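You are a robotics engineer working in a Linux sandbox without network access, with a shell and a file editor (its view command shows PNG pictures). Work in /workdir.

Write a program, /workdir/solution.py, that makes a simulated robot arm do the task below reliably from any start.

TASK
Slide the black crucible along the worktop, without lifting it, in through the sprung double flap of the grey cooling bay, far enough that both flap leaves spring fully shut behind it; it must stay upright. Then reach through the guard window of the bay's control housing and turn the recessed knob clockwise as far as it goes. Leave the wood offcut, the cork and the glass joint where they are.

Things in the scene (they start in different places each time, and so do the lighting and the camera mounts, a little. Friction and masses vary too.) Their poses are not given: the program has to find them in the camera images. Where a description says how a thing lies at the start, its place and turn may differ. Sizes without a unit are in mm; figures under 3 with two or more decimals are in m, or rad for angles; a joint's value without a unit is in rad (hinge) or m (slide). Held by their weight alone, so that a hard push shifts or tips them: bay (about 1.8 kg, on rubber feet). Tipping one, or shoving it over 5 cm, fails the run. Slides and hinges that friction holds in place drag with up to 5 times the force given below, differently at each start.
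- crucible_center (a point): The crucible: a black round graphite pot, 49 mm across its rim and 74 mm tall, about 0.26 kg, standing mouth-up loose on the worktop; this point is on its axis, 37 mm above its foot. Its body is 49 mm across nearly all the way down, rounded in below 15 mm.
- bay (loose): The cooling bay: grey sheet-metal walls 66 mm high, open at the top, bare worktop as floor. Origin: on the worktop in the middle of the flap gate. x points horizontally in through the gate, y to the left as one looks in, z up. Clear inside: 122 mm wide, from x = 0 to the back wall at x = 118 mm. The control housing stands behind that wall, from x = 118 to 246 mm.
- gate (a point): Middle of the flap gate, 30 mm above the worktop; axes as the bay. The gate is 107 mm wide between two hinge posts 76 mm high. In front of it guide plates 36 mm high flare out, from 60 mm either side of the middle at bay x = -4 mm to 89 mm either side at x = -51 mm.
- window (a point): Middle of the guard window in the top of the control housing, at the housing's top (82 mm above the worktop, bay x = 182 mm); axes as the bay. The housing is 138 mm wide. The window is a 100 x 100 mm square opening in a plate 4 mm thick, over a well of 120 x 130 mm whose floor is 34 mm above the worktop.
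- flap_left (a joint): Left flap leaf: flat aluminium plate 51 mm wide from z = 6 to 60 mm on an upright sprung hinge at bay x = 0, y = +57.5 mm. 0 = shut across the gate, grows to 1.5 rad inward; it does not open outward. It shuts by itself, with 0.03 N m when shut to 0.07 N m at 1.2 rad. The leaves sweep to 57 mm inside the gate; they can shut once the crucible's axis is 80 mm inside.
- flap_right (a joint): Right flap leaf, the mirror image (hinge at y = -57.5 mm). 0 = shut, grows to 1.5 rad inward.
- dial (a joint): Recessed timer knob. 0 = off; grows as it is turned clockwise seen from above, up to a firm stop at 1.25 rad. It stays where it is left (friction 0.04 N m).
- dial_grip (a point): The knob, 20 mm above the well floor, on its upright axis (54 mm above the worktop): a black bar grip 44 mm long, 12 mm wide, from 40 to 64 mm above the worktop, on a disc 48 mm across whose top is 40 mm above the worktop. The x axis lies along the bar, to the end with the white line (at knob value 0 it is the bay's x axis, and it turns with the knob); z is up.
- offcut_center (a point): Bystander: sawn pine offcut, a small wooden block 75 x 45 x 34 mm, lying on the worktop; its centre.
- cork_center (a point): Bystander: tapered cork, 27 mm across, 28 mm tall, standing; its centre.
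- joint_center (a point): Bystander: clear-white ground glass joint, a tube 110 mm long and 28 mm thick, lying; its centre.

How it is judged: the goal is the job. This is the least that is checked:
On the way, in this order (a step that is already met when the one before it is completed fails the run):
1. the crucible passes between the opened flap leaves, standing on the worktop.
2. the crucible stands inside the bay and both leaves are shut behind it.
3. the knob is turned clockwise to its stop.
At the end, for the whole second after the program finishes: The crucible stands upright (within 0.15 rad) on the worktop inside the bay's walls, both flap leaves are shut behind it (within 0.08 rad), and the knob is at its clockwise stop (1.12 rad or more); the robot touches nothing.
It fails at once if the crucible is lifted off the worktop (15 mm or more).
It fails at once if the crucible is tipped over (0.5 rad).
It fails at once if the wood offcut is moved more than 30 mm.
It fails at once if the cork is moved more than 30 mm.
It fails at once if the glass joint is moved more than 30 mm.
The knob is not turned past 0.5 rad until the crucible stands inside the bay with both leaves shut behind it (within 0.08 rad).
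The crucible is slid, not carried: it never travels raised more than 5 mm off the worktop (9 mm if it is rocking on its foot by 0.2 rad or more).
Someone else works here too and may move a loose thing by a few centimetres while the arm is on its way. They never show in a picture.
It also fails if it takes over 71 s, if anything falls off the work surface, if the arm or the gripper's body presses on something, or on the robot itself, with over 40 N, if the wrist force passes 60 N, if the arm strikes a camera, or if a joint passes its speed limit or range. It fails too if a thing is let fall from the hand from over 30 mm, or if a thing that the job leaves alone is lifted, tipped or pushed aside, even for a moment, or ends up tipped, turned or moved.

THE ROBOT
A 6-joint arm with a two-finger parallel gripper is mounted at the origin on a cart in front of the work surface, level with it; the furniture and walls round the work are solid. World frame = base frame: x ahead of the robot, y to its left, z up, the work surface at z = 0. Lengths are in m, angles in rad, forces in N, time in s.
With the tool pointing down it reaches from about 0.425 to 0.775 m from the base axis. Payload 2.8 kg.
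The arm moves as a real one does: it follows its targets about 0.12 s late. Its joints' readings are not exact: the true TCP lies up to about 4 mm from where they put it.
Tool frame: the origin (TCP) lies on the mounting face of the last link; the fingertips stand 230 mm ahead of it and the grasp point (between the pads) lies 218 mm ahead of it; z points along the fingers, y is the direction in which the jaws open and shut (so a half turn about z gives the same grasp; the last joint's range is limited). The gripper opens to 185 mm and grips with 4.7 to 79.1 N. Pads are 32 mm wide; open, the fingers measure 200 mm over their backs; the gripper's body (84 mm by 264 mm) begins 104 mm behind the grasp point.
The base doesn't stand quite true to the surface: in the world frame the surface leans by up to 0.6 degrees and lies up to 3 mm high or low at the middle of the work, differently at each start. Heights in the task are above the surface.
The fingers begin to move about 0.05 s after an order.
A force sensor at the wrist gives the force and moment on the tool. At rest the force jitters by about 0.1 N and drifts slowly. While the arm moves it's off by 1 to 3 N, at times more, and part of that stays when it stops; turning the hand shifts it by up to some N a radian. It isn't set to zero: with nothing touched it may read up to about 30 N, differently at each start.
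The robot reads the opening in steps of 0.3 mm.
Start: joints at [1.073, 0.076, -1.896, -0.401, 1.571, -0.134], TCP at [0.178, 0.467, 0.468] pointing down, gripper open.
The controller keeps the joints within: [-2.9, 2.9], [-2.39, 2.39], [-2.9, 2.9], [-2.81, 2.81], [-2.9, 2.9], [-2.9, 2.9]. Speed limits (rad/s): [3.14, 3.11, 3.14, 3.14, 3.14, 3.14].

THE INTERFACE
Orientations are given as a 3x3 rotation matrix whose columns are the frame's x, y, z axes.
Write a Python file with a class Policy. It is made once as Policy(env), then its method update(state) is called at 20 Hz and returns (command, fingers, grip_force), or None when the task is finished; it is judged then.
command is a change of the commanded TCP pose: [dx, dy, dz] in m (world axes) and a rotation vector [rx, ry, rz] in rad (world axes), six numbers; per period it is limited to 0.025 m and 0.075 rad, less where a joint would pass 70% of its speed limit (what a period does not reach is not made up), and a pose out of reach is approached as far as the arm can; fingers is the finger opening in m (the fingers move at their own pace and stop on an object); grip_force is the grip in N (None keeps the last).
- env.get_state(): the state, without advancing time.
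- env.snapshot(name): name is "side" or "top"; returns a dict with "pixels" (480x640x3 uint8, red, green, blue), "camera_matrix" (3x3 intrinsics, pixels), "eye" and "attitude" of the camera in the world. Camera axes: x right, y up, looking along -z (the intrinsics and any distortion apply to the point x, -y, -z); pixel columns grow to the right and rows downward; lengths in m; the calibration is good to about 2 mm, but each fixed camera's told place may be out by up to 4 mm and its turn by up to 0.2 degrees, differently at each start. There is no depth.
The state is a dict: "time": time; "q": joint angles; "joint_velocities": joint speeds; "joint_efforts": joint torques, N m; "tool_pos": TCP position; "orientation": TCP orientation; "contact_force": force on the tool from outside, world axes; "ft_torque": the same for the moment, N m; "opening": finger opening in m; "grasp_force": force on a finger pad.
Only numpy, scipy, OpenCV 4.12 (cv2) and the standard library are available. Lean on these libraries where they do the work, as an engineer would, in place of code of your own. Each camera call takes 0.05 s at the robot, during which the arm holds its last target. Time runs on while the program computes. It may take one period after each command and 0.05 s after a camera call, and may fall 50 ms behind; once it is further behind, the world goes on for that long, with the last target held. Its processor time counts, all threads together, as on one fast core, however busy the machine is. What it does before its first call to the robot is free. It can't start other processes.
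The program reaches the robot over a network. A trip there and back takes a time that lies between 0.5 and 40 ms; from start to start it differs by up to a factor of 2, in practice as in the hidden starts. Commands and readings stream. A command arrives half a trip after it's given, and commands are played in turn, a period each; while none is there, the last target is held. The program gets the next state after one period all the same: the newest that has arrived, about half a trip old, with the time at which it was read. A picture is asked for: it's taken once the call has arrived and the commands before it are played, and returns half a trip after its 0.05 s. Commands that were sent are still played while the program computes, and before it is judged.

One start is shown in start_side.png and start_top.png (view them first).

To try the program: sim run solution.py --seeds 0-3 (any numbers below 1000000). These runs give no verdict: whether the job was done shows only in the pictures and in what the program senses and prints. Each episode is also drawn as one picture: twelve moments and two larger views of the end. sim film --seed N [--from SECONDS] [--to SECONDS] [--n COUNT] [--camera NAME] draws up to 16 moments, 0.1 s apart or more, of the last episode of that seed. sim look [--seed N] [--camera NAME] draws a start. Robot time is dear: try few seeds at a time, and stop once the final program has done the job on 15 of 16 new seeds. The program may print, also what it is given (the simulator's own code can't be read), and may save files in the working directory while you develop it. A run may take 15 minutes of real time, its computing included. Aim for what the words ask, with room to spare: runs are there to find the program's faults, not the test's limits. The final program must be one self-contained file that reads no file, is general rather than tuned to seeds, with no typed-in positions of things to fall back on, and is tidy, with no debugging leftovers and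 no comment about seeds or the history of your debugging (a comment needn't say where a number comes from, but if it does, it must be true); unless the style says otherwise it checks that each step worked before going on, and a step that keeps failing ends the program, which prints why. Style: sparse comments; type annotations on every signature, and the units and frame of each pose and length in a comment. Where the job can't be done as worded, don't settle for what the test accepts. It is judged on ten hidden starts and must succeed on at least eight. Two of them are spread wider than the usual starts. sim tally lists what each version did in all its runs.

View /workdir/start_side.png

View /workdir/start_top.png

```bash
cd /workdir; ls -la; sim --help; sim run --help; sim look --help; sim film --help; nproc; python3 -V
```

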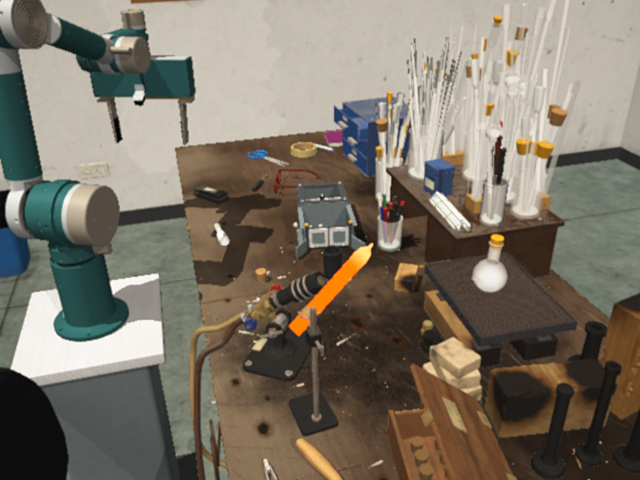

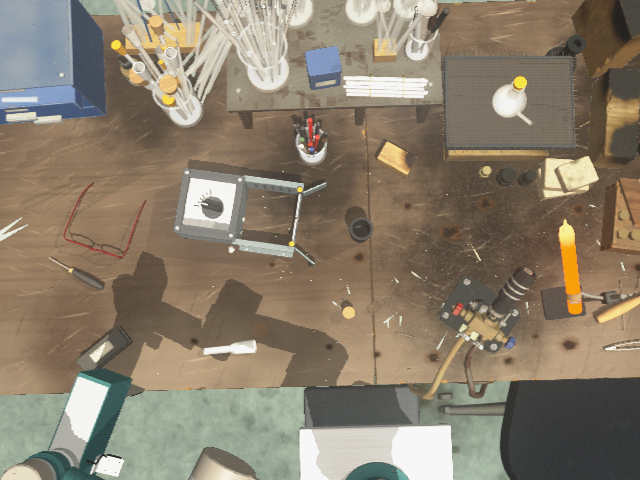

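```text
total 912
drwxr-xr-x  3 agent agent   4096 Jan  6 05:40 .
drwxr-xr-x 23 root  root    4096 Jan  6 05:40 ..
drwxr-xr-x  2 agent agent   4096 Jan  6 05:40 pics
-rw-r--r--  1 agent agent 425313 Jan  1  1970 start_side.png
-rw-r--r--  1 agent agent 493586 Jan  1  1970 start_top.png
usage: sim [-h] {run,look,film,tally} ...

positional arguments:
  {run,look,film,tally}

options:
  -h, --help            show this help message and exit
usage: sim run [-h] [--seeds SEEDS] [--film] program

positional arguments:
  program

options:
  -h, --help     show this help message and exit
  --seeds SEEDS
  --film
usage: sim look [-h] [--seed SEED] [--camera CAMERA]

options:
  -h, --help       show this help message and exit
  --seed SEED
  --camera CAMERA
usage: sim film [-h] [--seed SEED] [--from START] [--to STOP] [--n N]
                [--camera CAMERA]

options:
  -h, --help       show this help message and exit
  --seed SEED
  --from START
  --to STOP
  --n N
  --camera CAMERA
4
Python 3.13.15
```

```bash
cd /workdir; mkdir -p data; cat > grab.py <<'E'
import pickle, numpy as np, os, glob
class Policy:
    def __init__(s, env):
        s.env=env
        d={'state':env.get_state(),'top':[env.snapshot('top') for _ in range(2)],'side':[env.snapshot('side') for _ in range(2)]}
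        n=len(glob.glob('/workdir/data/s*.pkl'))
        import hashlib
        h=hashlib.md5(d['top'][0]['pixels'].tobytes()).hexdigest()[:6]
        pickle.dump(d,open(f'data/s_{h}.pkl','wb'))
        np.set_printoptions(precision=4,suppress=True)
        print(h, d['state'])
        for c in ('top','side'): print({k:v for k,v in d[c][0].items() if k!='pixels'})
    def update(s,st): return None
E
sim run grab.py --seeds 0-1; ls data pics; sim tally
```

```text
seed 0: ran (1.56 s)
  peaks (forces smoothed over 0.04 s; joint_speed as a share of its limit): {'wrist_N': 0.15, 'joint_speed': 0.0}
  printed:
    8ade0b {'time': 0.0, 'q': array([ 1.073 ,  0.0767, -1.8964, -0.4005,  1.5708, -0.134 ]), 'joint_velocities': array([ 0.0009, -0.0007, -0.0022, -0.0012, -0.0017,  0.0002]), 'joint_efforts': array([ -0.0292, -27.8677,  23.7157,  -5.3978,  -0.0034,   0.0019]), 'tool_pos': array([0.1779, 0.4672, 0.4677]), 'orientation': array([[ 0.3558,  0.9346, -0.0009],
           [ 0.9346, -0.3558, -0.0017],
           [-0.0019, -0.0003, -1.    ]]), 'contact_force': array([  4.298 ,   8.3683, -14.0237]), 'ft_torque': array([ 0.2042, -0.2572, -0.0895]), 'grasp_force': 0.0, 'opening': 0.184698}
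    {'camera_matrix': array([[642.7552,   0.    , 322.175 ],
           [  0.    , 642.7552, 247.5628],
           [  0.    ,   0.    ,   1.    ]]), 'eye': array([0.3604, 0.0953, 1.3834]), 'attitude': array([[ 0.0041,  0.9914, -0.1311],
           [-1.    ,  0.0036, -0.0039],
           [-0.0034,  0.1311,  0.9914]])}
    {'camera_matrix': array([[592.2841,   0.    , 314.2677],
           [  0.    , 592.2841, 235.872 ],
           [  0.    ,   0.    ,   1.    ]]), 'eye': array([ 0.2099, -1.182 ,  0.7799]), 'attitude': array([[ 0.9686,  0.1354, -0.2084],
           [-0.2476,  0.4552, -0.8553],
           [-0.021 ,  0.88  ,  0.4744]])}
seed 1: ran (1.57 s)
  peaks (forces smoothed over 0.04 s; joint_speed as a share of its limit): {'wrist_N': 0.02, 'joint_speed': 0.0}
  printed:
    1519ff {'time': 0.0, 'q': array([ 1.073 ,  0.0768, -1.8965, -0.4005,  1.5708, -0.134 ]), 'joint_velocities': array([-0.0004,  0.0003, -0.002 , -0.0005,  0.0021,  0.0016]), 'joint_efforts': array([ -0.1729, -20.4524,  18.104 ,  -5.4095,  -0.0058,   0.0046]), 'tool_pos': array([0.1779, 0.4672, 0.4677]), 'orientation': array([[ 0.3558,  0.9346, -0.0009],
           [ 0.9346, -0.3558, -0.0017],
           [-0.0019, -0.0003, -1.    ]]), 'contact_force': array([ 1.2759, -7.901 , -3.6141]), 'ft_torque': array([-0.0754,  0.0391, -0.0928]), 'grasp_force': 0.0, 'opening': 0.184698}
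    {'camera_matrix': array([[642.7552,   0.    , 322.175 ],
           [  0.    , 642.7552, 247.5628],
           [  0.    ,   0.    ,   1.    ]]), 'eye': array([0.3738, 0.0923, 1.3789]), 'attitude': array([[-0.0192,  0.995 , -0.0984],
           [-0.9998, -0.0185,  0.0085],
           [ 0.0066,  0.0986,  0.9951]])}
    {'camera_matrix': array([[592.2841,   0.    , 314.2677],
           [  0.    , 592.2841, 235.872 ],
           [  0.    ,   0.    ,   1.    ]]), 'eye': array([ 0.234 , -1.172 ,  0.8102]), 'attitude': array([[ 0.9724,  0.1322, -0.192 ],
           [-0.2325,  0.4896, -0.8404],
           [-0.0171,  0.8619,  0.5069]])}
2 run
data:
s_1519ff.pkl
s_8ade0b.pkl

pics:
version 1, grab.py: 2 runs, on seeds 0-1; peak wrist force 0 N, highest fall 0 mm, largest shift of a thing to be left alone 2 mm
The program as it stands hasn't run.
```

```bash
cd /workdir; sim run grab.py --seeds 2-13 | grep -E "^    [0-9a-f]{6} |seed" | cut -c1-30; sim look --seed 3 --camera top; sim look --seed 3 --camera foo; ls pics
```

```text
seed 2: ran (1.54 s)
    a7e5fb {'time': 0.0, 'q': 
seed 3: ran (1.57 s)
    ed12f9 {'time': 0.0, 'q': 
seed 4: ran (1.57 s)
    0d8864 {'time': 0.0, 'q': 
seed 5: ran (1.56 s)
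    868a9a {'time': 0.0, 'q': 
seed 6: ran (1.57 s)
    100337 {'time': 0.0, 'q': 
seed 7: ran (1.54 s)
    3b9641 {'time': 0.0, 'q': 
seed 8: ran (1.55 s)
    a225b1 {'time': 0.0, 'q': 
seed 9: ran (1.56 s)
    249ae7 {'time': 0.0, 'q': 
seed 10: ran (1.57 s)
    058e30 {'time': 0.0, 'q': 
seed 11: ran (1.56 s)
    2e0b52 {'time': 0.0, 'q': 
seed 12: ran (1.57 s)
    4c93b1 {'time': 0.0, 'q': 
seed 13: ran (1.57 s)
    ad7191 {'time': 0.0, 'q': 
picture: /workdir/pics/look_1.png
look_1.png
refused: cameras: side, top
```

```bash
cd /workdir; i=0; for h in 8ade0b 1519ff a7e5fb ed12f9 0d8864 868a9a 100337 3b9641 a225b1 249ae7 058e30 2e0b52 4c93b1 ad7191; do mv data/s_$h.pkl data/seed$i.pkl; i=$((i+1)); done
cat > mont.py <<'E'
import pickle,cv2,numpy as np
D=[pickle.load(open(f'data/seed{i}.pkl','rb')) for i in range(14)]
def m(ims,n): return np.vstack([np.hstack(ims[i:i+n]) for i in range(0,len(ims),n)])
cv2.imwrite('m_top.png',m([d['top'][0]['pixels'][60:400,100:540,::-1] for d in D[:12]],4))
cv2.imwrite('m_side.png',m([cv2.resize(d['side'][0]['pixels'][140:360,190:470,::-1],None,fx=1.6,fy=1.6) for d in D[:12]],4))
cv2.imwrite('z.png',cv2.resize(D[0]['top'][0]['pixels'][130:300,150:420,::-1],None,fx=5,fy=5,interpolation=cv2.INTER_CUBIC))
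print(np.std(D[0]['top'][0]['pixels'].astype(float)-D[0]['top'][1]['pixels']))
E
python3 mont.py
```

View /workdir/m_top.png

View /workdir/m_side.png

View /workdir/z.png

```text
2.4058822802915025
```

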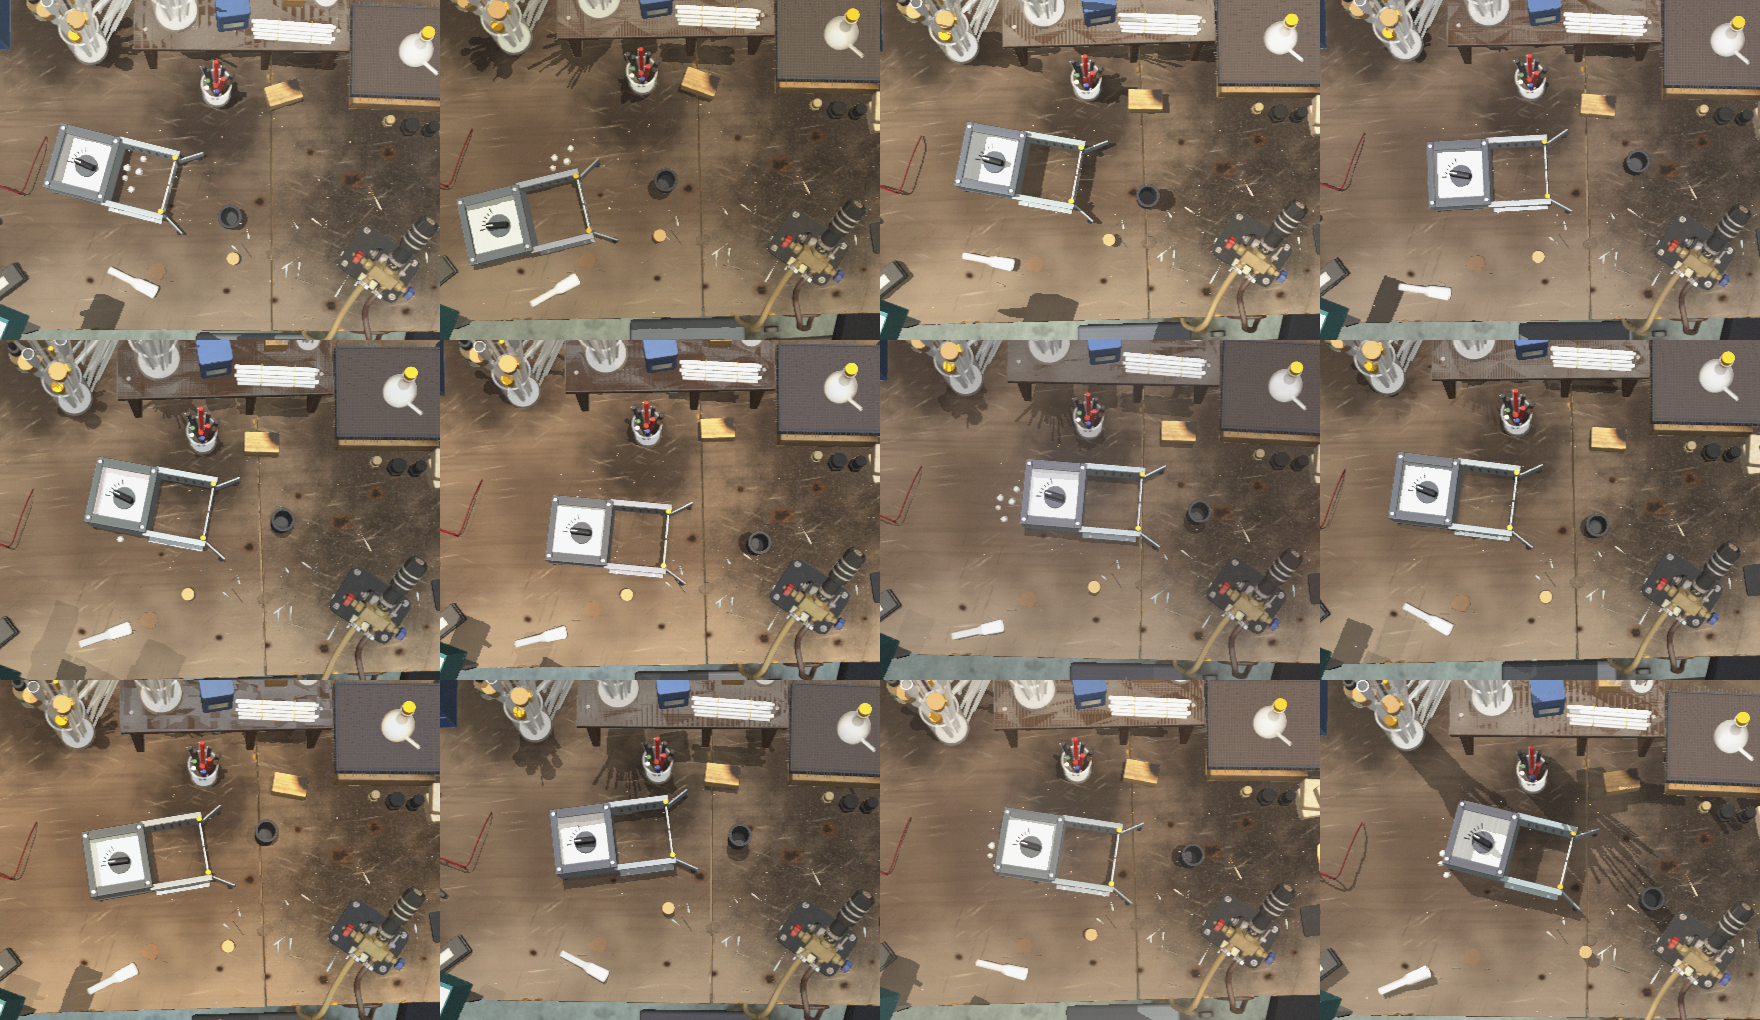

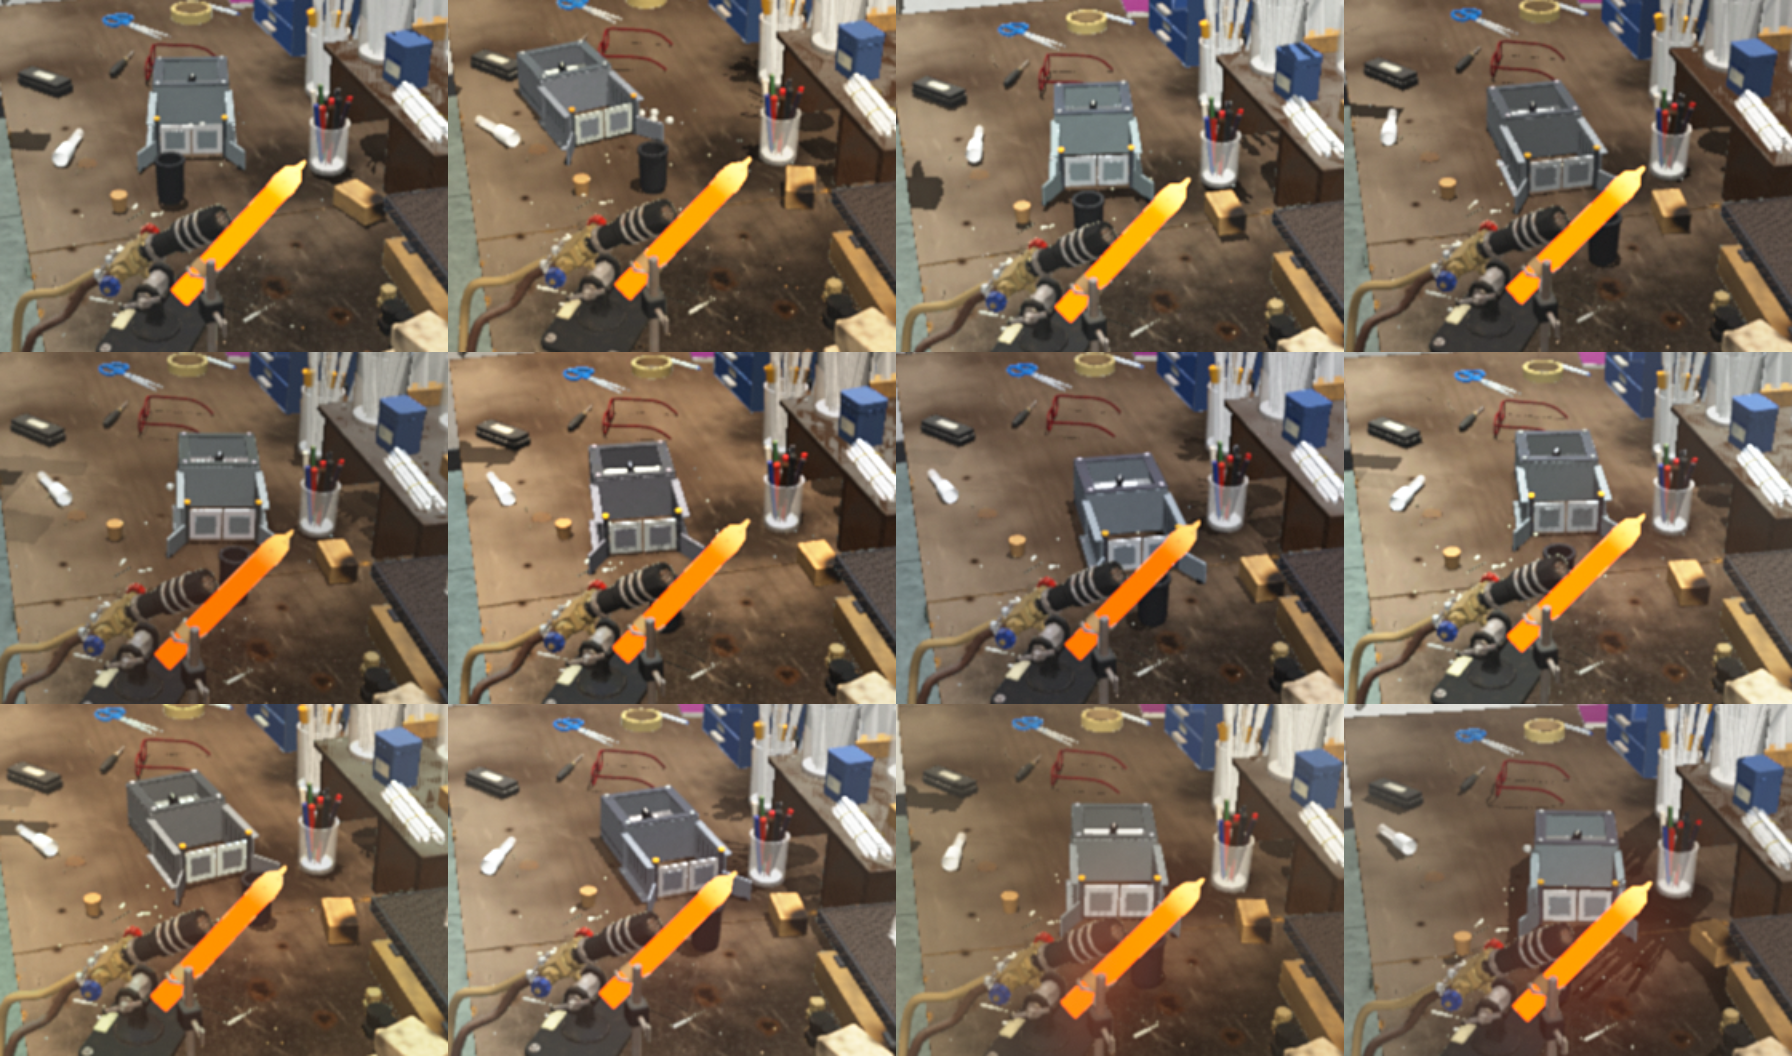

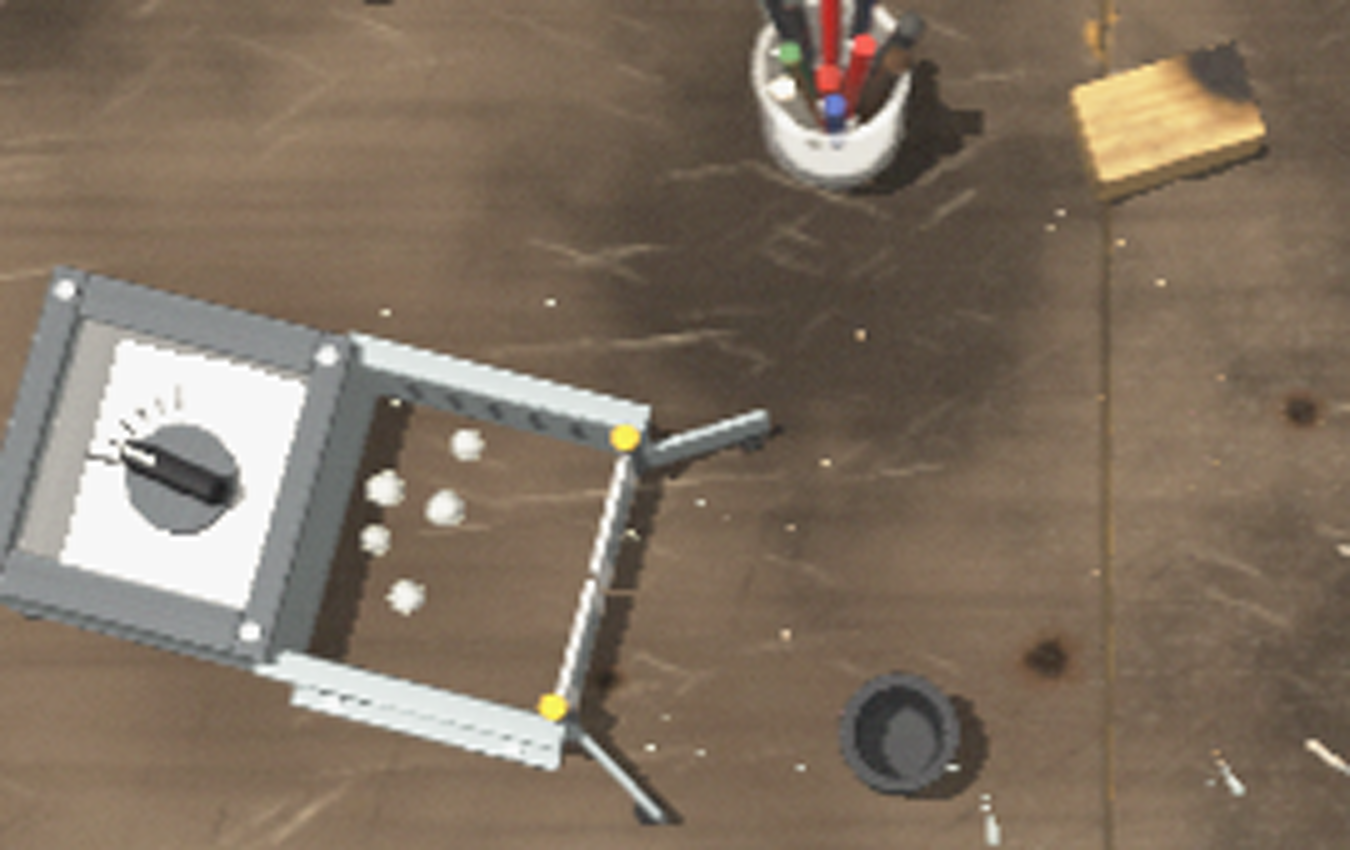

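```bash
cd /workdir; cat > util.py <<'E'
import pickle,cv2,numpy as np
np.set_printoptions(precision=4,suppress=True,linewidth=150)
def load(i): return pickle.load(open(f'data/seed{i}.pkl','rb'))
def proj(s,P):
    c=(np.asarray(P)-s['eye'])@s['attitude']*[1,-1,-1]; u=c@s['camera_matrix'].T; return u[...,:2]/u[...,2:]
def back(s,uv,z):
    d=s['attitude']@(np.linalg.solve(s['camera_matrix'],[*uv,1])*[1,-1,-1]); return s['eye']+d*(z-s['eye'][2])/d[2]
def rect(s,c,yaw,z,xs,ys):
    X,Y=np.meshgrid(xs,ys); cs,sn=np.cos(yaw),np.sin(yaw)
    P=np.stack([c[0]+cs*X-sn*Y,c[1]+sn*X+cs*Y,X*0+z],-1); uv=proj(s,P).astype('f4')
    return cv2.remap(s['pixels'],uv[...,0],uv[...,1],cv2.INTER_CUBIC)
def m(ims,n):
    ims=list(ims)
    while len(ims)%n: ims.append(ims[0]*0)
    return np.vstack([np.hstack(ims[i:i+n]) for i in range(0,len(ims),n)])
E
cat > a.py <<'E'
from util import *
cr=[(231,216),(225,180),(268,196),(317,162),(282,180),(319,203),(319,172),(277,185),(266,152),(300,156),(312,175),(332,219)]
A=[];B=[]
for i in range(12):
    s=load(i)['top'][0]; im=s['pixels'].astype(float)
    p=back(s,(cr[i][0]+100,cr[i][1]+60),.074)
    g=np.arange(-.05,.05,.0004)
    A.append(np.clip(rect(s,p,0,.074,g,-g)*1.8,0,255).astype('u1'))
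    y=np.minimum(im[...,0],im[...,1])-im[...,2]
    n,l,st,ce=cv2.connectedComponentsWithStats((y>110).astype('u1'))
    P=[back(s,ce[k],.078) for k in range(1,n) if 5<st[k,4]<45 and 140<ce[k,1]<320 and 180<ce[k,0]<380]
    pr=min([(a,b) for a in P for b in P if a[0]<b[0]],key=lambda t:abs(np.linalg.norm(t[0]-t[1])-.115))
    c=(pr[0]+pr[1])/2; d=pr[0]-pr[1]; yaw=np.arctan2(d[1],d[0])-np.pi/2
    R=np.array([[np.cos(yaw),np.sin(yaw)],[-np.sin(yaw),np.cos(yaw)]])
    print(i,c,round(yaw%6.283,3),round(np.linalg.norm(d),4),p,R@(p-c)[:2])
    B.append(rect(s,c,yaw,.082,np.arange(-.06,.26,.0007),-np.arange(-.1,.1,.0007)))
cv2.imwrite('z.png',m(A,6)[...,::-1]);cv2.imwrite('z2.png',m(B,3)[...,::-1])
E
python3 a.py
```

View /workdir/z.png

View /workdir/z2.png

```text
0 [0.5404 0.2128 0.078 ] 1.323 0.1152 [0.4751 0.0821 0.074 ] [-0.1427  0.0314]
1 [0.4745 0.2444 0.078 ] 1.792 0.1144 [0.5183 0.0751 0.074 ] [-0.1748 -0.0056]
2 [0.5469 0.1415 0.078 ] 1.361 0.1145 [ 0.4959 -0.0073  0.074 ] [-0.1561  0.0188]
3 [0.5539 0.0813 0.078 ] 1.613 0.1147 [ 0.5647 -0.1088  0.074 ] [-0.1904 -0.0027]
4 [0.5759 0.1067 0.078 ] 1.353 0.1142 [ 0.5517 -0.0449  0.074 ] [-0.1532 -0.0092]
5 [0.5017 0.078  0.078 ] 1.459 0.1137 [ 0.4876 -0.1161  0.074 ] [-0.1945 -0.0075]
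6 [0.5713 0.001  0.078 ] 1.515 0.115 [ 0.5504 -0.1231  0.074 ] [-0.1251  0.014 ]
7 [0.5688 0.1246 0.078 ] 1.435 0.1144 [ 0.5143 -0.0469  0.074 ] [-0.1773  0.0308]
8 [0.5747 0.1171 0.078 ] 1.711 0.1141 [ 0.5994 -0.0148  0.074 ] [-0.134 -0.006]
9 [0.6082 0.0908 0.078 ] 1.708 0.1138 [ 0.5925 -0.059   0.074 ] [-0.1463  0.0362]
10 [0.5407 0.0396 0.078 ] 1.395 0.1147 [ 0.5396 -0.1225  0.074 ] [-0.1598 -0.0272]
11 [0.5521 0.041  0.078 ] 1.338 0.114 [ 0.4732 -0.1328  0.074 ] [-0.1873  0.0368]
```

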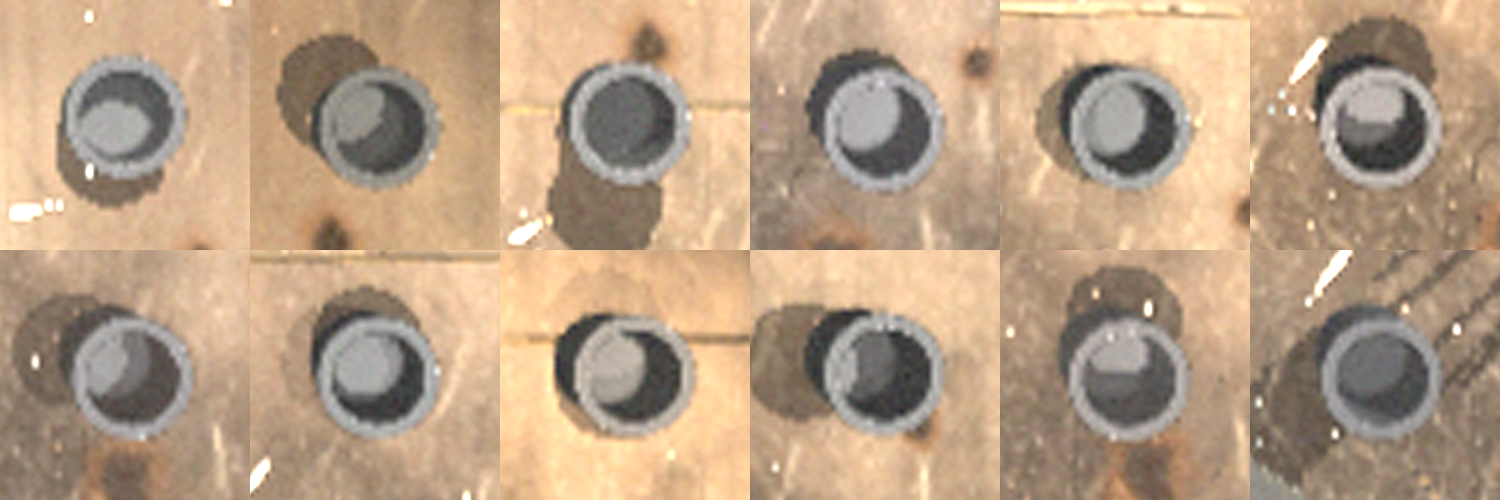

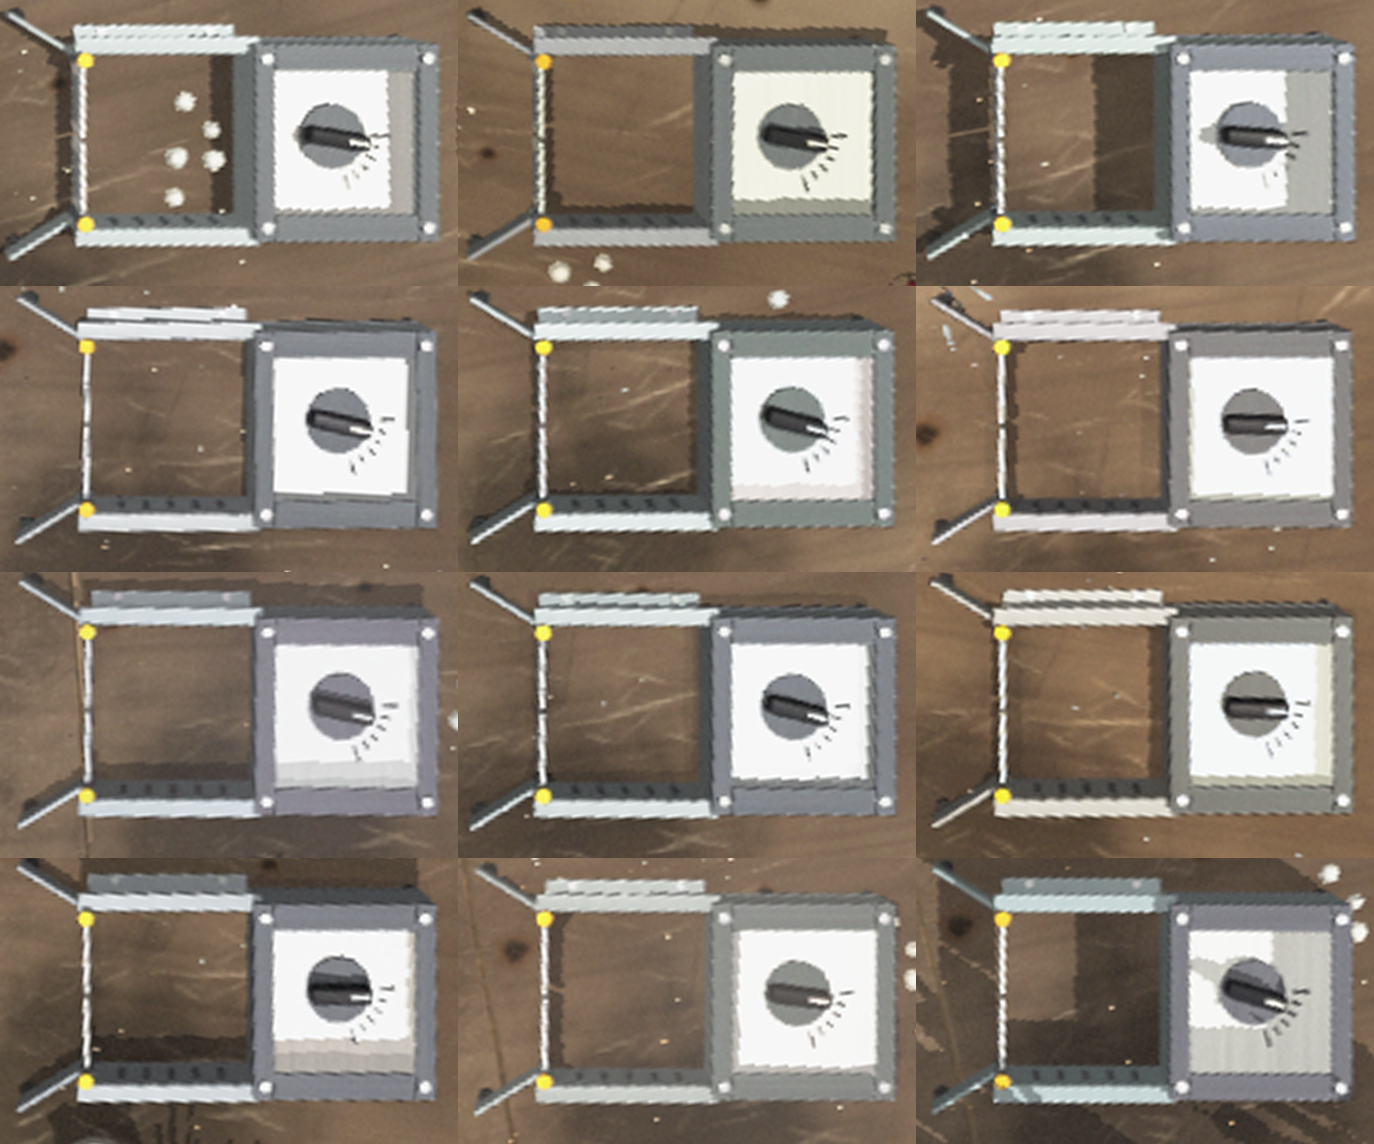

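```bash
cd /workdir; cat > a.py <<'E'
from util import *
d=load(0);t=d['top'][0];s=d['side'][0]
def ray(s,uv):
    v=s['attitude']@(np.linalg.solve(s['camera_matrix'],[*uv,1])*[1,-1,-1]); return v/np.linalg.norm(v)
# epipolar height ladders for pen tip, torch nozzle
im=cv2.resize(s['pixels'],None,fx=3,fy=3,interpolation=cv2.INTER_CUBIC); it=cv2.resize(t['pixels'],None,fx=3,fy=3,interpolation=cv2.INTER_CUBIC)
for uv in [(316,122),(316,146),(527,280),(190,100),(500,305)]:
    cv2.circle(it,tuple(int(3*x+1) for x in uv),4,(0,255,0),1)
    for z in np.arange(0.05,.26,.05):
        P=back(t,uv,z);q=proj(s,P)*3+1; cv2.circle(im,tuple(q.astype(int)),3,(0,255,0),-1); cv2.putText(im,f'{z*1000:.0f}',tuple(q.astype(int)+4),0,.4,(0,255,255))
    print(uv,back(t,uv,.1),back(t,uv,.15))
cv2.imwrite('z.png',np.hstack([im[200:1200,700:1400],it[150:1150,450:1750]])[...,::-1])
E
python3 a.py
```

View /workdir/z.png

```text
(316, 122) [0.792  0.1141 0.1   ] [0.7752 0.1134 0.15  ]
(316, 146) [0.7409 0.1139 0.1   ] [0.726  0.1131 0.15  ]
(527, 280) [ 0.4662 -0.3093  0.1   ] [ 0.4621 -0.2936  0.15  ]
(190, 100) [0.8386 0.3763 0.1   ] [0.82   0.3654 0.15  ]
(500, 305) [ 0.4162 -0.2538  0.1   ] [ 0.414  -0.2402  0.15  ]
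```

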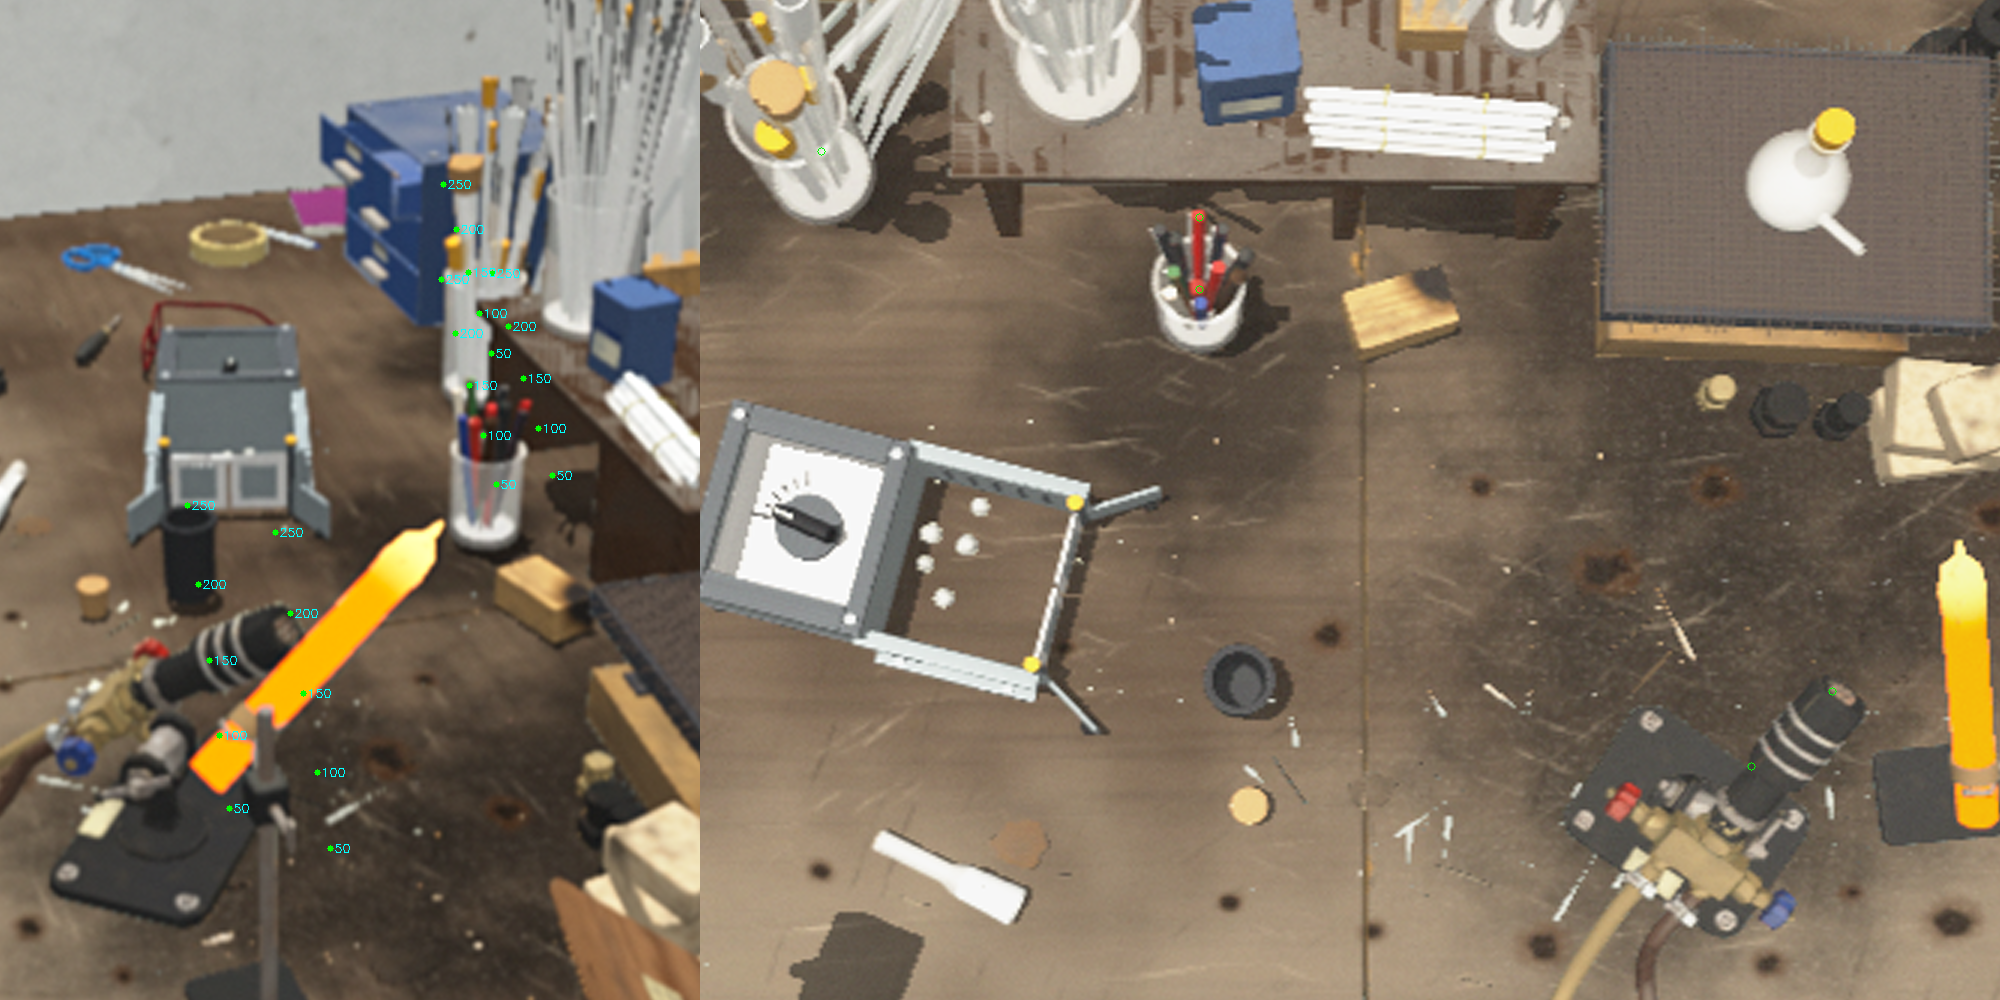

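```bash
cd /workdir; cat > solution.py <<'E'
"""Slide the crucible into the cooling bay, then turn the timer knob to its stop.

Lengths are in m, angles in rad, forces in N. Frames: world (the robot's base) and
bay (origin on the worktop in the middle of the gate, x inward, z up).
"""
from __future__ import annotations

from collections.abc import Callable, Generator
from dataclasses import dataclass
from itertools import permutations
from typing import Any

import cv2
import numpy as np
from scipy import ndimage, optimize
from scipy.spatial.transform import Rotation

Array = np.ndarray
Command = tuple[Array, float, float]
Steps = Generator[Command, None, Any]

PERIOD = 0.05  # s
FINGER_LENGTH = 0.230  # m, TCP to fingertips along tool z

# Bay features, m, bay frame.
CAPS = np.array([[0.0, 0.0575, 0.078], [0.0, -0.0575, 0.078]])
SCREWS = np.array([[x, y, 0.083] for x in (0.126, 0.238) for y in (0.059, -0.059)])
KNOB = np.array([0.182, 0.0])
LINE_UP = np.array([-0.065, 0.0])  # the crucible's axis in front of the gate
PARKED = np.array([0.085, 0.0])  # the crucible's axis inside the bay
LEAF_HINGE_Y, LEAF_TOP = 0.0575, 0.060
BAR_TOP, BAR_WIDTH, DISC_TOP = 0.064, 0.012, 0.040
KNOB_STOP = 1.25  # rad, clockwise from the bay's x axis

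RIM_HEIGHT, POT_WIDTH = 0.074, 0.049  # m

# Fingertip heights, m, world z.
TRAVEL_Z = 0.125
POT_GRIP_Z = 0.046  # keeps the gripper's body above the things on the bench
KNOB_GRIP_Z = 0.048

ATTEMPTS = 3


class StepFailed(Exception):
    """A step could not be completed."""


def turn(angle: float) -> Array:
    return np.array([[np.cos(angle), -np.sin(angle)], [np.sin(angle), np.cos(angle)]])


@dataclass
class Frame:
    origin: Array  # m, world xy
    yaw: float  # rad, about world z

    def to_world(self, xy: Array) -> Array:
        """Points in this frame (m) to world xy (m)."""
        return self.origin + np.asarray(xy) @ turn(self.yaw).T

    def to_local(self, xy: Array) -> Array:
        """World xy (m) to points in this frame (m)."""
        return (np.asarray(xy) - self.origin) @ turn(self.yaw)


class View:
    """A calibrated picture, read on horizontal world planes."""

    def __init__(self, shot: dict[str, Any]) -> None:
        self.rgb = shot["pixels"].astype(np.float32)
        self.eye = np.asarray(shot["eye"])  # m, world
        self.matrix = shot["camera_matrix"] @ np.diag([1, -1, -1]) @ np.transpose(shot["attitude"])
        self.grey = cv2.cvtColor(self.rgb, cv2.COLOR_RGB2GRAY)
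        self.log_grey = np.log(self.grey + 10)

    def project(self, xy: Array, z: float | Array) -> Array:
        """World points (m) to pixels."""
        z = np.broadcast_to(z, xy.shape[:-1])[..., None]
        ray = (np.concatenate([xy, z], -1) - self.eye) @ self.matrix.T
        return ray[..., :2] / ray[..., 2:]

    def on_plane(self, pixel: Array, z: float) -> Array:
        """World xy (m) at which a pixel's ray reaches height z (m)."""
        ray = np.linalg.solve(self.matrix, [*pixel, 1.0])
        return self.eye[:2] + ray[:2] * (z - self.eye[2]) / ray[2]

    def sample(self, image: Array, xy: Array, z: float | Array) -> Array:
        """Values of a one-channel image at world points (m)."""
        pixels = self.project(xy, z)
        return ndimage.map_coordinates(image, [pixels[..., 1], pixels[..., 0]], order=1, mode="nearest")


def grid(xs: Array, ys: Array) -> Array:
    return np.stack(np.meshgrid(xs, ys, indexing="ij"), -1)


def find_bay(view: View) -> Frame | None:
    """The bay frame, from the yellow post caps and the housing's white screws."""
    red, green, blue = cv2.split(view.rgb)
    kernel = cv2.getStructuringElement(cv2.MORPH_ELLIPSE, (9, 9))
    yellow = cv2.morphologyEx(np.minimum(red, green) - blue, cv2.MORPH_TOPHAT, kernel)
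    yellow = cv2.GaussianBlur(yellow, (0, 0), 1.2)
    white = cv2.GaussianBlur(view.log_grey, (0, 0), 1.0) - cv2.GaussianBlur(view.log_grey, (0, 0), 2.2)
    peaks = np.argwhere((yellow == cv2.dilate(yellow, kernel)) & (yellow > 35))
    caps = [view.on_plane(peak[::-1], CAPS[0, 2]) for peak in peaks]
    marks = np.vstack([CAPS, SCREWS])

    def responses(pose: Array) -> Array:
        xy = Frame(pose[:2], pose[2]).to_world(marks[:, :2])
        return np.r_[view.sample(yellow, xy[:2], CAPS[:, 2]) / 100, view.sample(white, xy[2:], SCREWS[:, 2]) / 0.15]

    best, best_score = None, 0.25
    patch = grid(*[np.linspace(-0.03, 0.03, 5)] * 2) + KNOB
    for left, right in permutations(caps, 2):
        across = left - right
        if abs(np.linalg.norm(across) - 2 * LEAF_HINGE_Y) > 0.006:
            continue
        guess = Frame((left + right) / 2, np.arctan2(-across[0], across[1]))
        if np.median(view.sample(view.grey, guess.to_world(patch), 0.082)) < 90:
            continue
        trials = [np.r_[guess.origin, guess.yaw + d] for d in np.linspace(-0.04, 0.04, 9)]
        start = max(trials, key=lambda pose: responses(pose).sum())
        simplex = start + np.vstack([np.zeros(3), np.diag([0.001, 0.001, 0.006])])
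        fit = optimize.minimize(lambda pose: -responses(pose).sum(), start, method="Nelder-Mead",
                                options={"initial_simplex": simplex, "xatol": 1e-4, "fatol": 1e-2})
        score = np.sort(responses(fit.x))[1]
        if score > best_score:
            best, best_score = Frame(fit.x[:2], fit.x[2]), score
    return best


def find_crucible(view: View, bay: Frame, xs: tuple[float, float], half_width: float) -> Array | None:
    """World xy (m) of the crucible's rim, sought in a box of the bay frame (m)."""
    red, _, blue = cv2.split(cv2.GaussianBlur(view.rgb, (0, 0), 0.7))
    warmth = (red - blue) / (red + blue + 20)
    angles = np.linspace(0, 2 * np.pi, 24, endpoint=False)
    circle = np.stack([np.cos(angles), np.sin(angles)], -1)

    def rim_score(centres: Array) -> Array:
        # The rim is an even grey ring, lighter than the pot's inside and less brown than the worktop.
        def ring(image: Array, radius: float) -> Array:
            return view.sample(image, centres[..., None, :] + radius * circle, RIM_HEIGHT)

        rim = ring(view.log_grey, 0.0215)
        inside = np.clip(rim - ring(view.log_grey, 0.016), -0.3, 0.3).mean(-1)
        outside = np.clip(abs(rim - ring(view.log_grey, 0.027)), 0, 0.3).mean(-1)
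        brown = np.clip(ring(warmth, 0.029) - ring(warmth, 0.020), -0.1, 0.1).mean(-1)
        return inside + 0.5 * outside + 2 * brown - 1.5 * rim.std(-1)

    places = bay.to_world(grid(np.arange(*xs, 0.002), np.arange(-half_width, half_width, 0.002))).reshape(-1, 2)
    dark = view.sample(cv2.blur(view.grey, (13, 13)), places, RIM_HEIGHT) < 110
    places = places[dark]
    if not len(places):
        return None
    near = places[np.argmax(rim_score(places))] + grid(*[np.linspace(-0.002, 0.002, 11)] * 2).reshape(-1, 2)
    scores = rim_score(near)
    find_crucible.score = scores.max()
    return near[np.argmax(scores)] if scores.max() > 0.15 else None


def read_knob(view: View, bay: Frame) -> float:
    """The knob's value (rad), from its black bar with the white line."""
    body = grid(np.linspace(-0.019, 0.004, 12), np.linspace(-0.004, 0.004, 5))
    line = grid(np.linspace(0.010, 0.020, 6), np.zeros(1))
    edges = grid(np.linspace(0.010, 0.020, 6), np.array([-0.0045, 0.0045]))

    def match(value: float) -> float:
        knob = Frame(bay.to_world(KNOB), bay.yaw - value)
        dark_body, white_line, dark_edges = (
            view.sample(view.log_grey, knob.to_world(part), BAR_TOP).mean() for part in (body, line, edges))
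        return white_line - dark_edges - dark_body

    return max(np.arange(-0.2, 1.5, 0.01), key=match)


def read_leaves(view: View, bay: Frame) -> list[float]:
    """The opening (rad) of the left and right leaf, from their bright top edges."""
    strip = grid(np.linspace(0.015, 0.048, 12), np.array([-0.005, 0.0, 0.005]))

    def match(side: int, value: float) -> float:
        leaf = Frame(bay.to_world([0.0, side * LEAF_HINGE_Y]), bay.yaw - side * (np.pi / 2 - value))
        before, edge, behind = view.sample(view.log_grey, leaf.to_world(strip), LEAF_TOP).T
        return np.mean(edge - (before + behind) / 2)

    return [max(np.arange(-0.1, 1.3, 0.01), key=lambda value: match(side, value)) for side in (1, -1)]
E
cat > t.py <<'E'
from util import *; import solution as S,time
for i in range(14):
  for k in range(2):
    s=load(i)['top'][k]; t0=time.time(); v=S.View(s); b=S.find_bay(v); t1=time.time()
    c=S.find_crucible(v,b,(-.3,-.04),.13); t2=time.time(); sc=S.find_crucible.score
    l=b.to_local(c); S.find_crucible(v,b,(-.4,l[0]-.03),.2); f=S.find_crucible.score
    print(i,b.origin,round(b.yaw,3),c,l,'%.2f %.2f'%(sc,f),'knob %.2f'%S.read_knob(v,b),np.array(S.read_leaves(v,b)),'%.2f %.2f'%(t1-t0,t2-t1))
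E
python3 t.py
```

```text
0 [0.5405 0.214 ] 1.324 [0.4745 0.0853] [-0.141   0.0326] 0.51 0.05 knob 0.17 [-0.03 -0.03] 0.08 0.10
0 [0.5405 0.214 ] 1.324 [0.4744 0.0857] [-0.1406  0.0327] 0.51 0.05 knob 0.17 [-0.03 -0.03] 0.08 0.09
1 [0.4745 0.2449] 1.79 [0.5194 0.074 ] [-0.1765 -0.0067] 0.50 0.11 knob 0.13 [-0.01 -0.01] 0.11 0.15
1 [0.4746 0.2449] 1.79 [0.5191 0.074 ] [-0.1764 -0.0063] 0.50 0.11 knob 0.13 [-0.01 -0.01] 0.08 0.14
2 [0.5482 0.1427] 1.366 [ 0.4976 -0.0064] [-0.1562  0.0192] 0.58 0.19 knob 0.03 [-0.03 -0.03] 0.13 0.07
2 [0.5482 0.1427] 1.366 [ 0.4976 -0.0064] [-0.1562  0.0192] 0.58 0.18 knob 0.03 [-0.03 -0.03] 0.13 0.07
3 [0.5543 0.0813] 1.611 [ 0.5672 -0.1107] [-0.1924 -0.0052] 0.44 0.19 knob 0.22 [0.01 0.01] 0.12 0.12
3 [0.5547 0.0814] 1.613 [ 0.5675 -0.1107] [-0.1924 -0.0048] 0.43 0.19 knob 0.21 [ 0.01 -0.  ] 0.14 0.11
4 [0.5762 0.1062] 1.357 [ 0.5536 -0.0464] [-0.1539 -0.0104] 0.48 0.19 knob 0.27 [-0. -0.] 0.05 0.10
4 [0.5762 0.1062] 1.357 [ 0.5532 -0.0464] [-0.154 -0.01 ] 0.49 0.18 knob 0.27 [-0. -0.] 0.05 0.09
5 [0.5015 0.078 ] 1.457 [ 0.4899 -0.1167] [-0.1947 -0.0107] 0.52 0.18 knob -0.02 [-0.01 -0.  ] 0.05 0.08
5 [0.502 0.078] 1.459 [ 0.4893 -0.1171] [-0.1953 -0.0091] 0.51 0.19 knob -0.03 [-0.01 -0.01] 0.03 0.08
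6 [0.5715 0.0018] 1.509 [ 0.5532 -0.1245] [-0.1272  0.0103] 0.46 0.17 knob 0.20 [-0.03 -0.02] 0.04 0.14
6 [0.5715 0.0018] 1.509 [ 0.5529 -0.1241] [-0.1268  0.0107] 0.47 0.17 knob 0.20 [-0.03 -0.02] 0.03 0.14
7 [0.5691 0.1246] 1.432 [ 0.5156 -0.0475] [-0.1779  0.0292] 0.49 0.19 knob 0.22 [-0.02 -0.01] 0.10 0.11
7 [0.5692 0.1246] 1.432 [ 0.5156 -0.0475] [-0.1779  0.0292] 0.49 0.20 knob 0.22 [-0.02 -0.01] 0.09 0.10
8 [0.5753 0.1174] 1.709 [ 0.6027 -0.0152] [-0.135  -0.0089] 0.46 0.06 knob -0.04 [-0.01 -0.01] 0.02 0.09
8 [0.5753 0.1174] 1.709 [ 0.6035 -0.0148] [-0.1348 -0.0098] 0.46 0.06 knob -0.04 [-0.01 -0.01] 0.02 0.10
9 [0.6088 0.0906] 1.708 [ 0.5963 -0.0588] [-0.1463  0.0328] 0.48 0.20 knob 0.01 [-0.01 -0.01] 0.09 0.12
9 [0.6091 0.0907] 1.709 [ 0.5959 -0.059 ] [-0.1465  0.0337] 0.48 0.18 knob 0.00 [-0.01 -0.01] 0.08 0.12
10 [0.5415 0.0393] 1.395 [ 0.5408 -0.1239] [-0.1608 -0.0278] 0.48 0.21 knob 0.10 [-0. -0.] 0.06 0.12
10 [0.5415 0.0393] 1.395 [ 0.5408 -0.1239] [-0.1608 -0.0278] 0.48 0.20 knob 0.10 [-0. -0.] 0.06 0.12
11 [0.5525 0.0411] 1.331 [ 0.4755 -0.134 ] [-0.1883  0.0332] 0.56 0.05 knob 0.23 [-0.01 -0.  ] 0.09 0.12
11 [0.5525 0.0411] 1.331 [ 0.4756 -0.1339] [-0.1882  0.0331] 0.56 0.05 knob 0.23 [-0.01 -0.  ] 0.08 0.13
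12 [0.5217 0.063 ] 1.409 [ 0.5143 -0.1119] [-0.1738 -0.0208] 0.50 0.16 knob 0.28 [-0.01 -0.02] 0.07 0.11
12 [0.5217 0.063 ] 1.409 [ 0.5143 -0.112 ] [-0.1739 -0.0208] 0.49 0.18 knob 0.28 [-0.01 -0.02] 0.06 0.11
13 [0.5907 0.0153] 1.444 [ 0.5324 -0.1733] [-0.1944  0.0339] 0.50 0.19 knob 0.23 [-0.01 -0.  ] 0.08 0.13
13 [0.5907 0.0152] 1.444 [ 0.5324 -0.1733] [-0.1944  0.0339] 0.50 0.18 knob 0.23 [-0. -0.] 0.09 0.13
```

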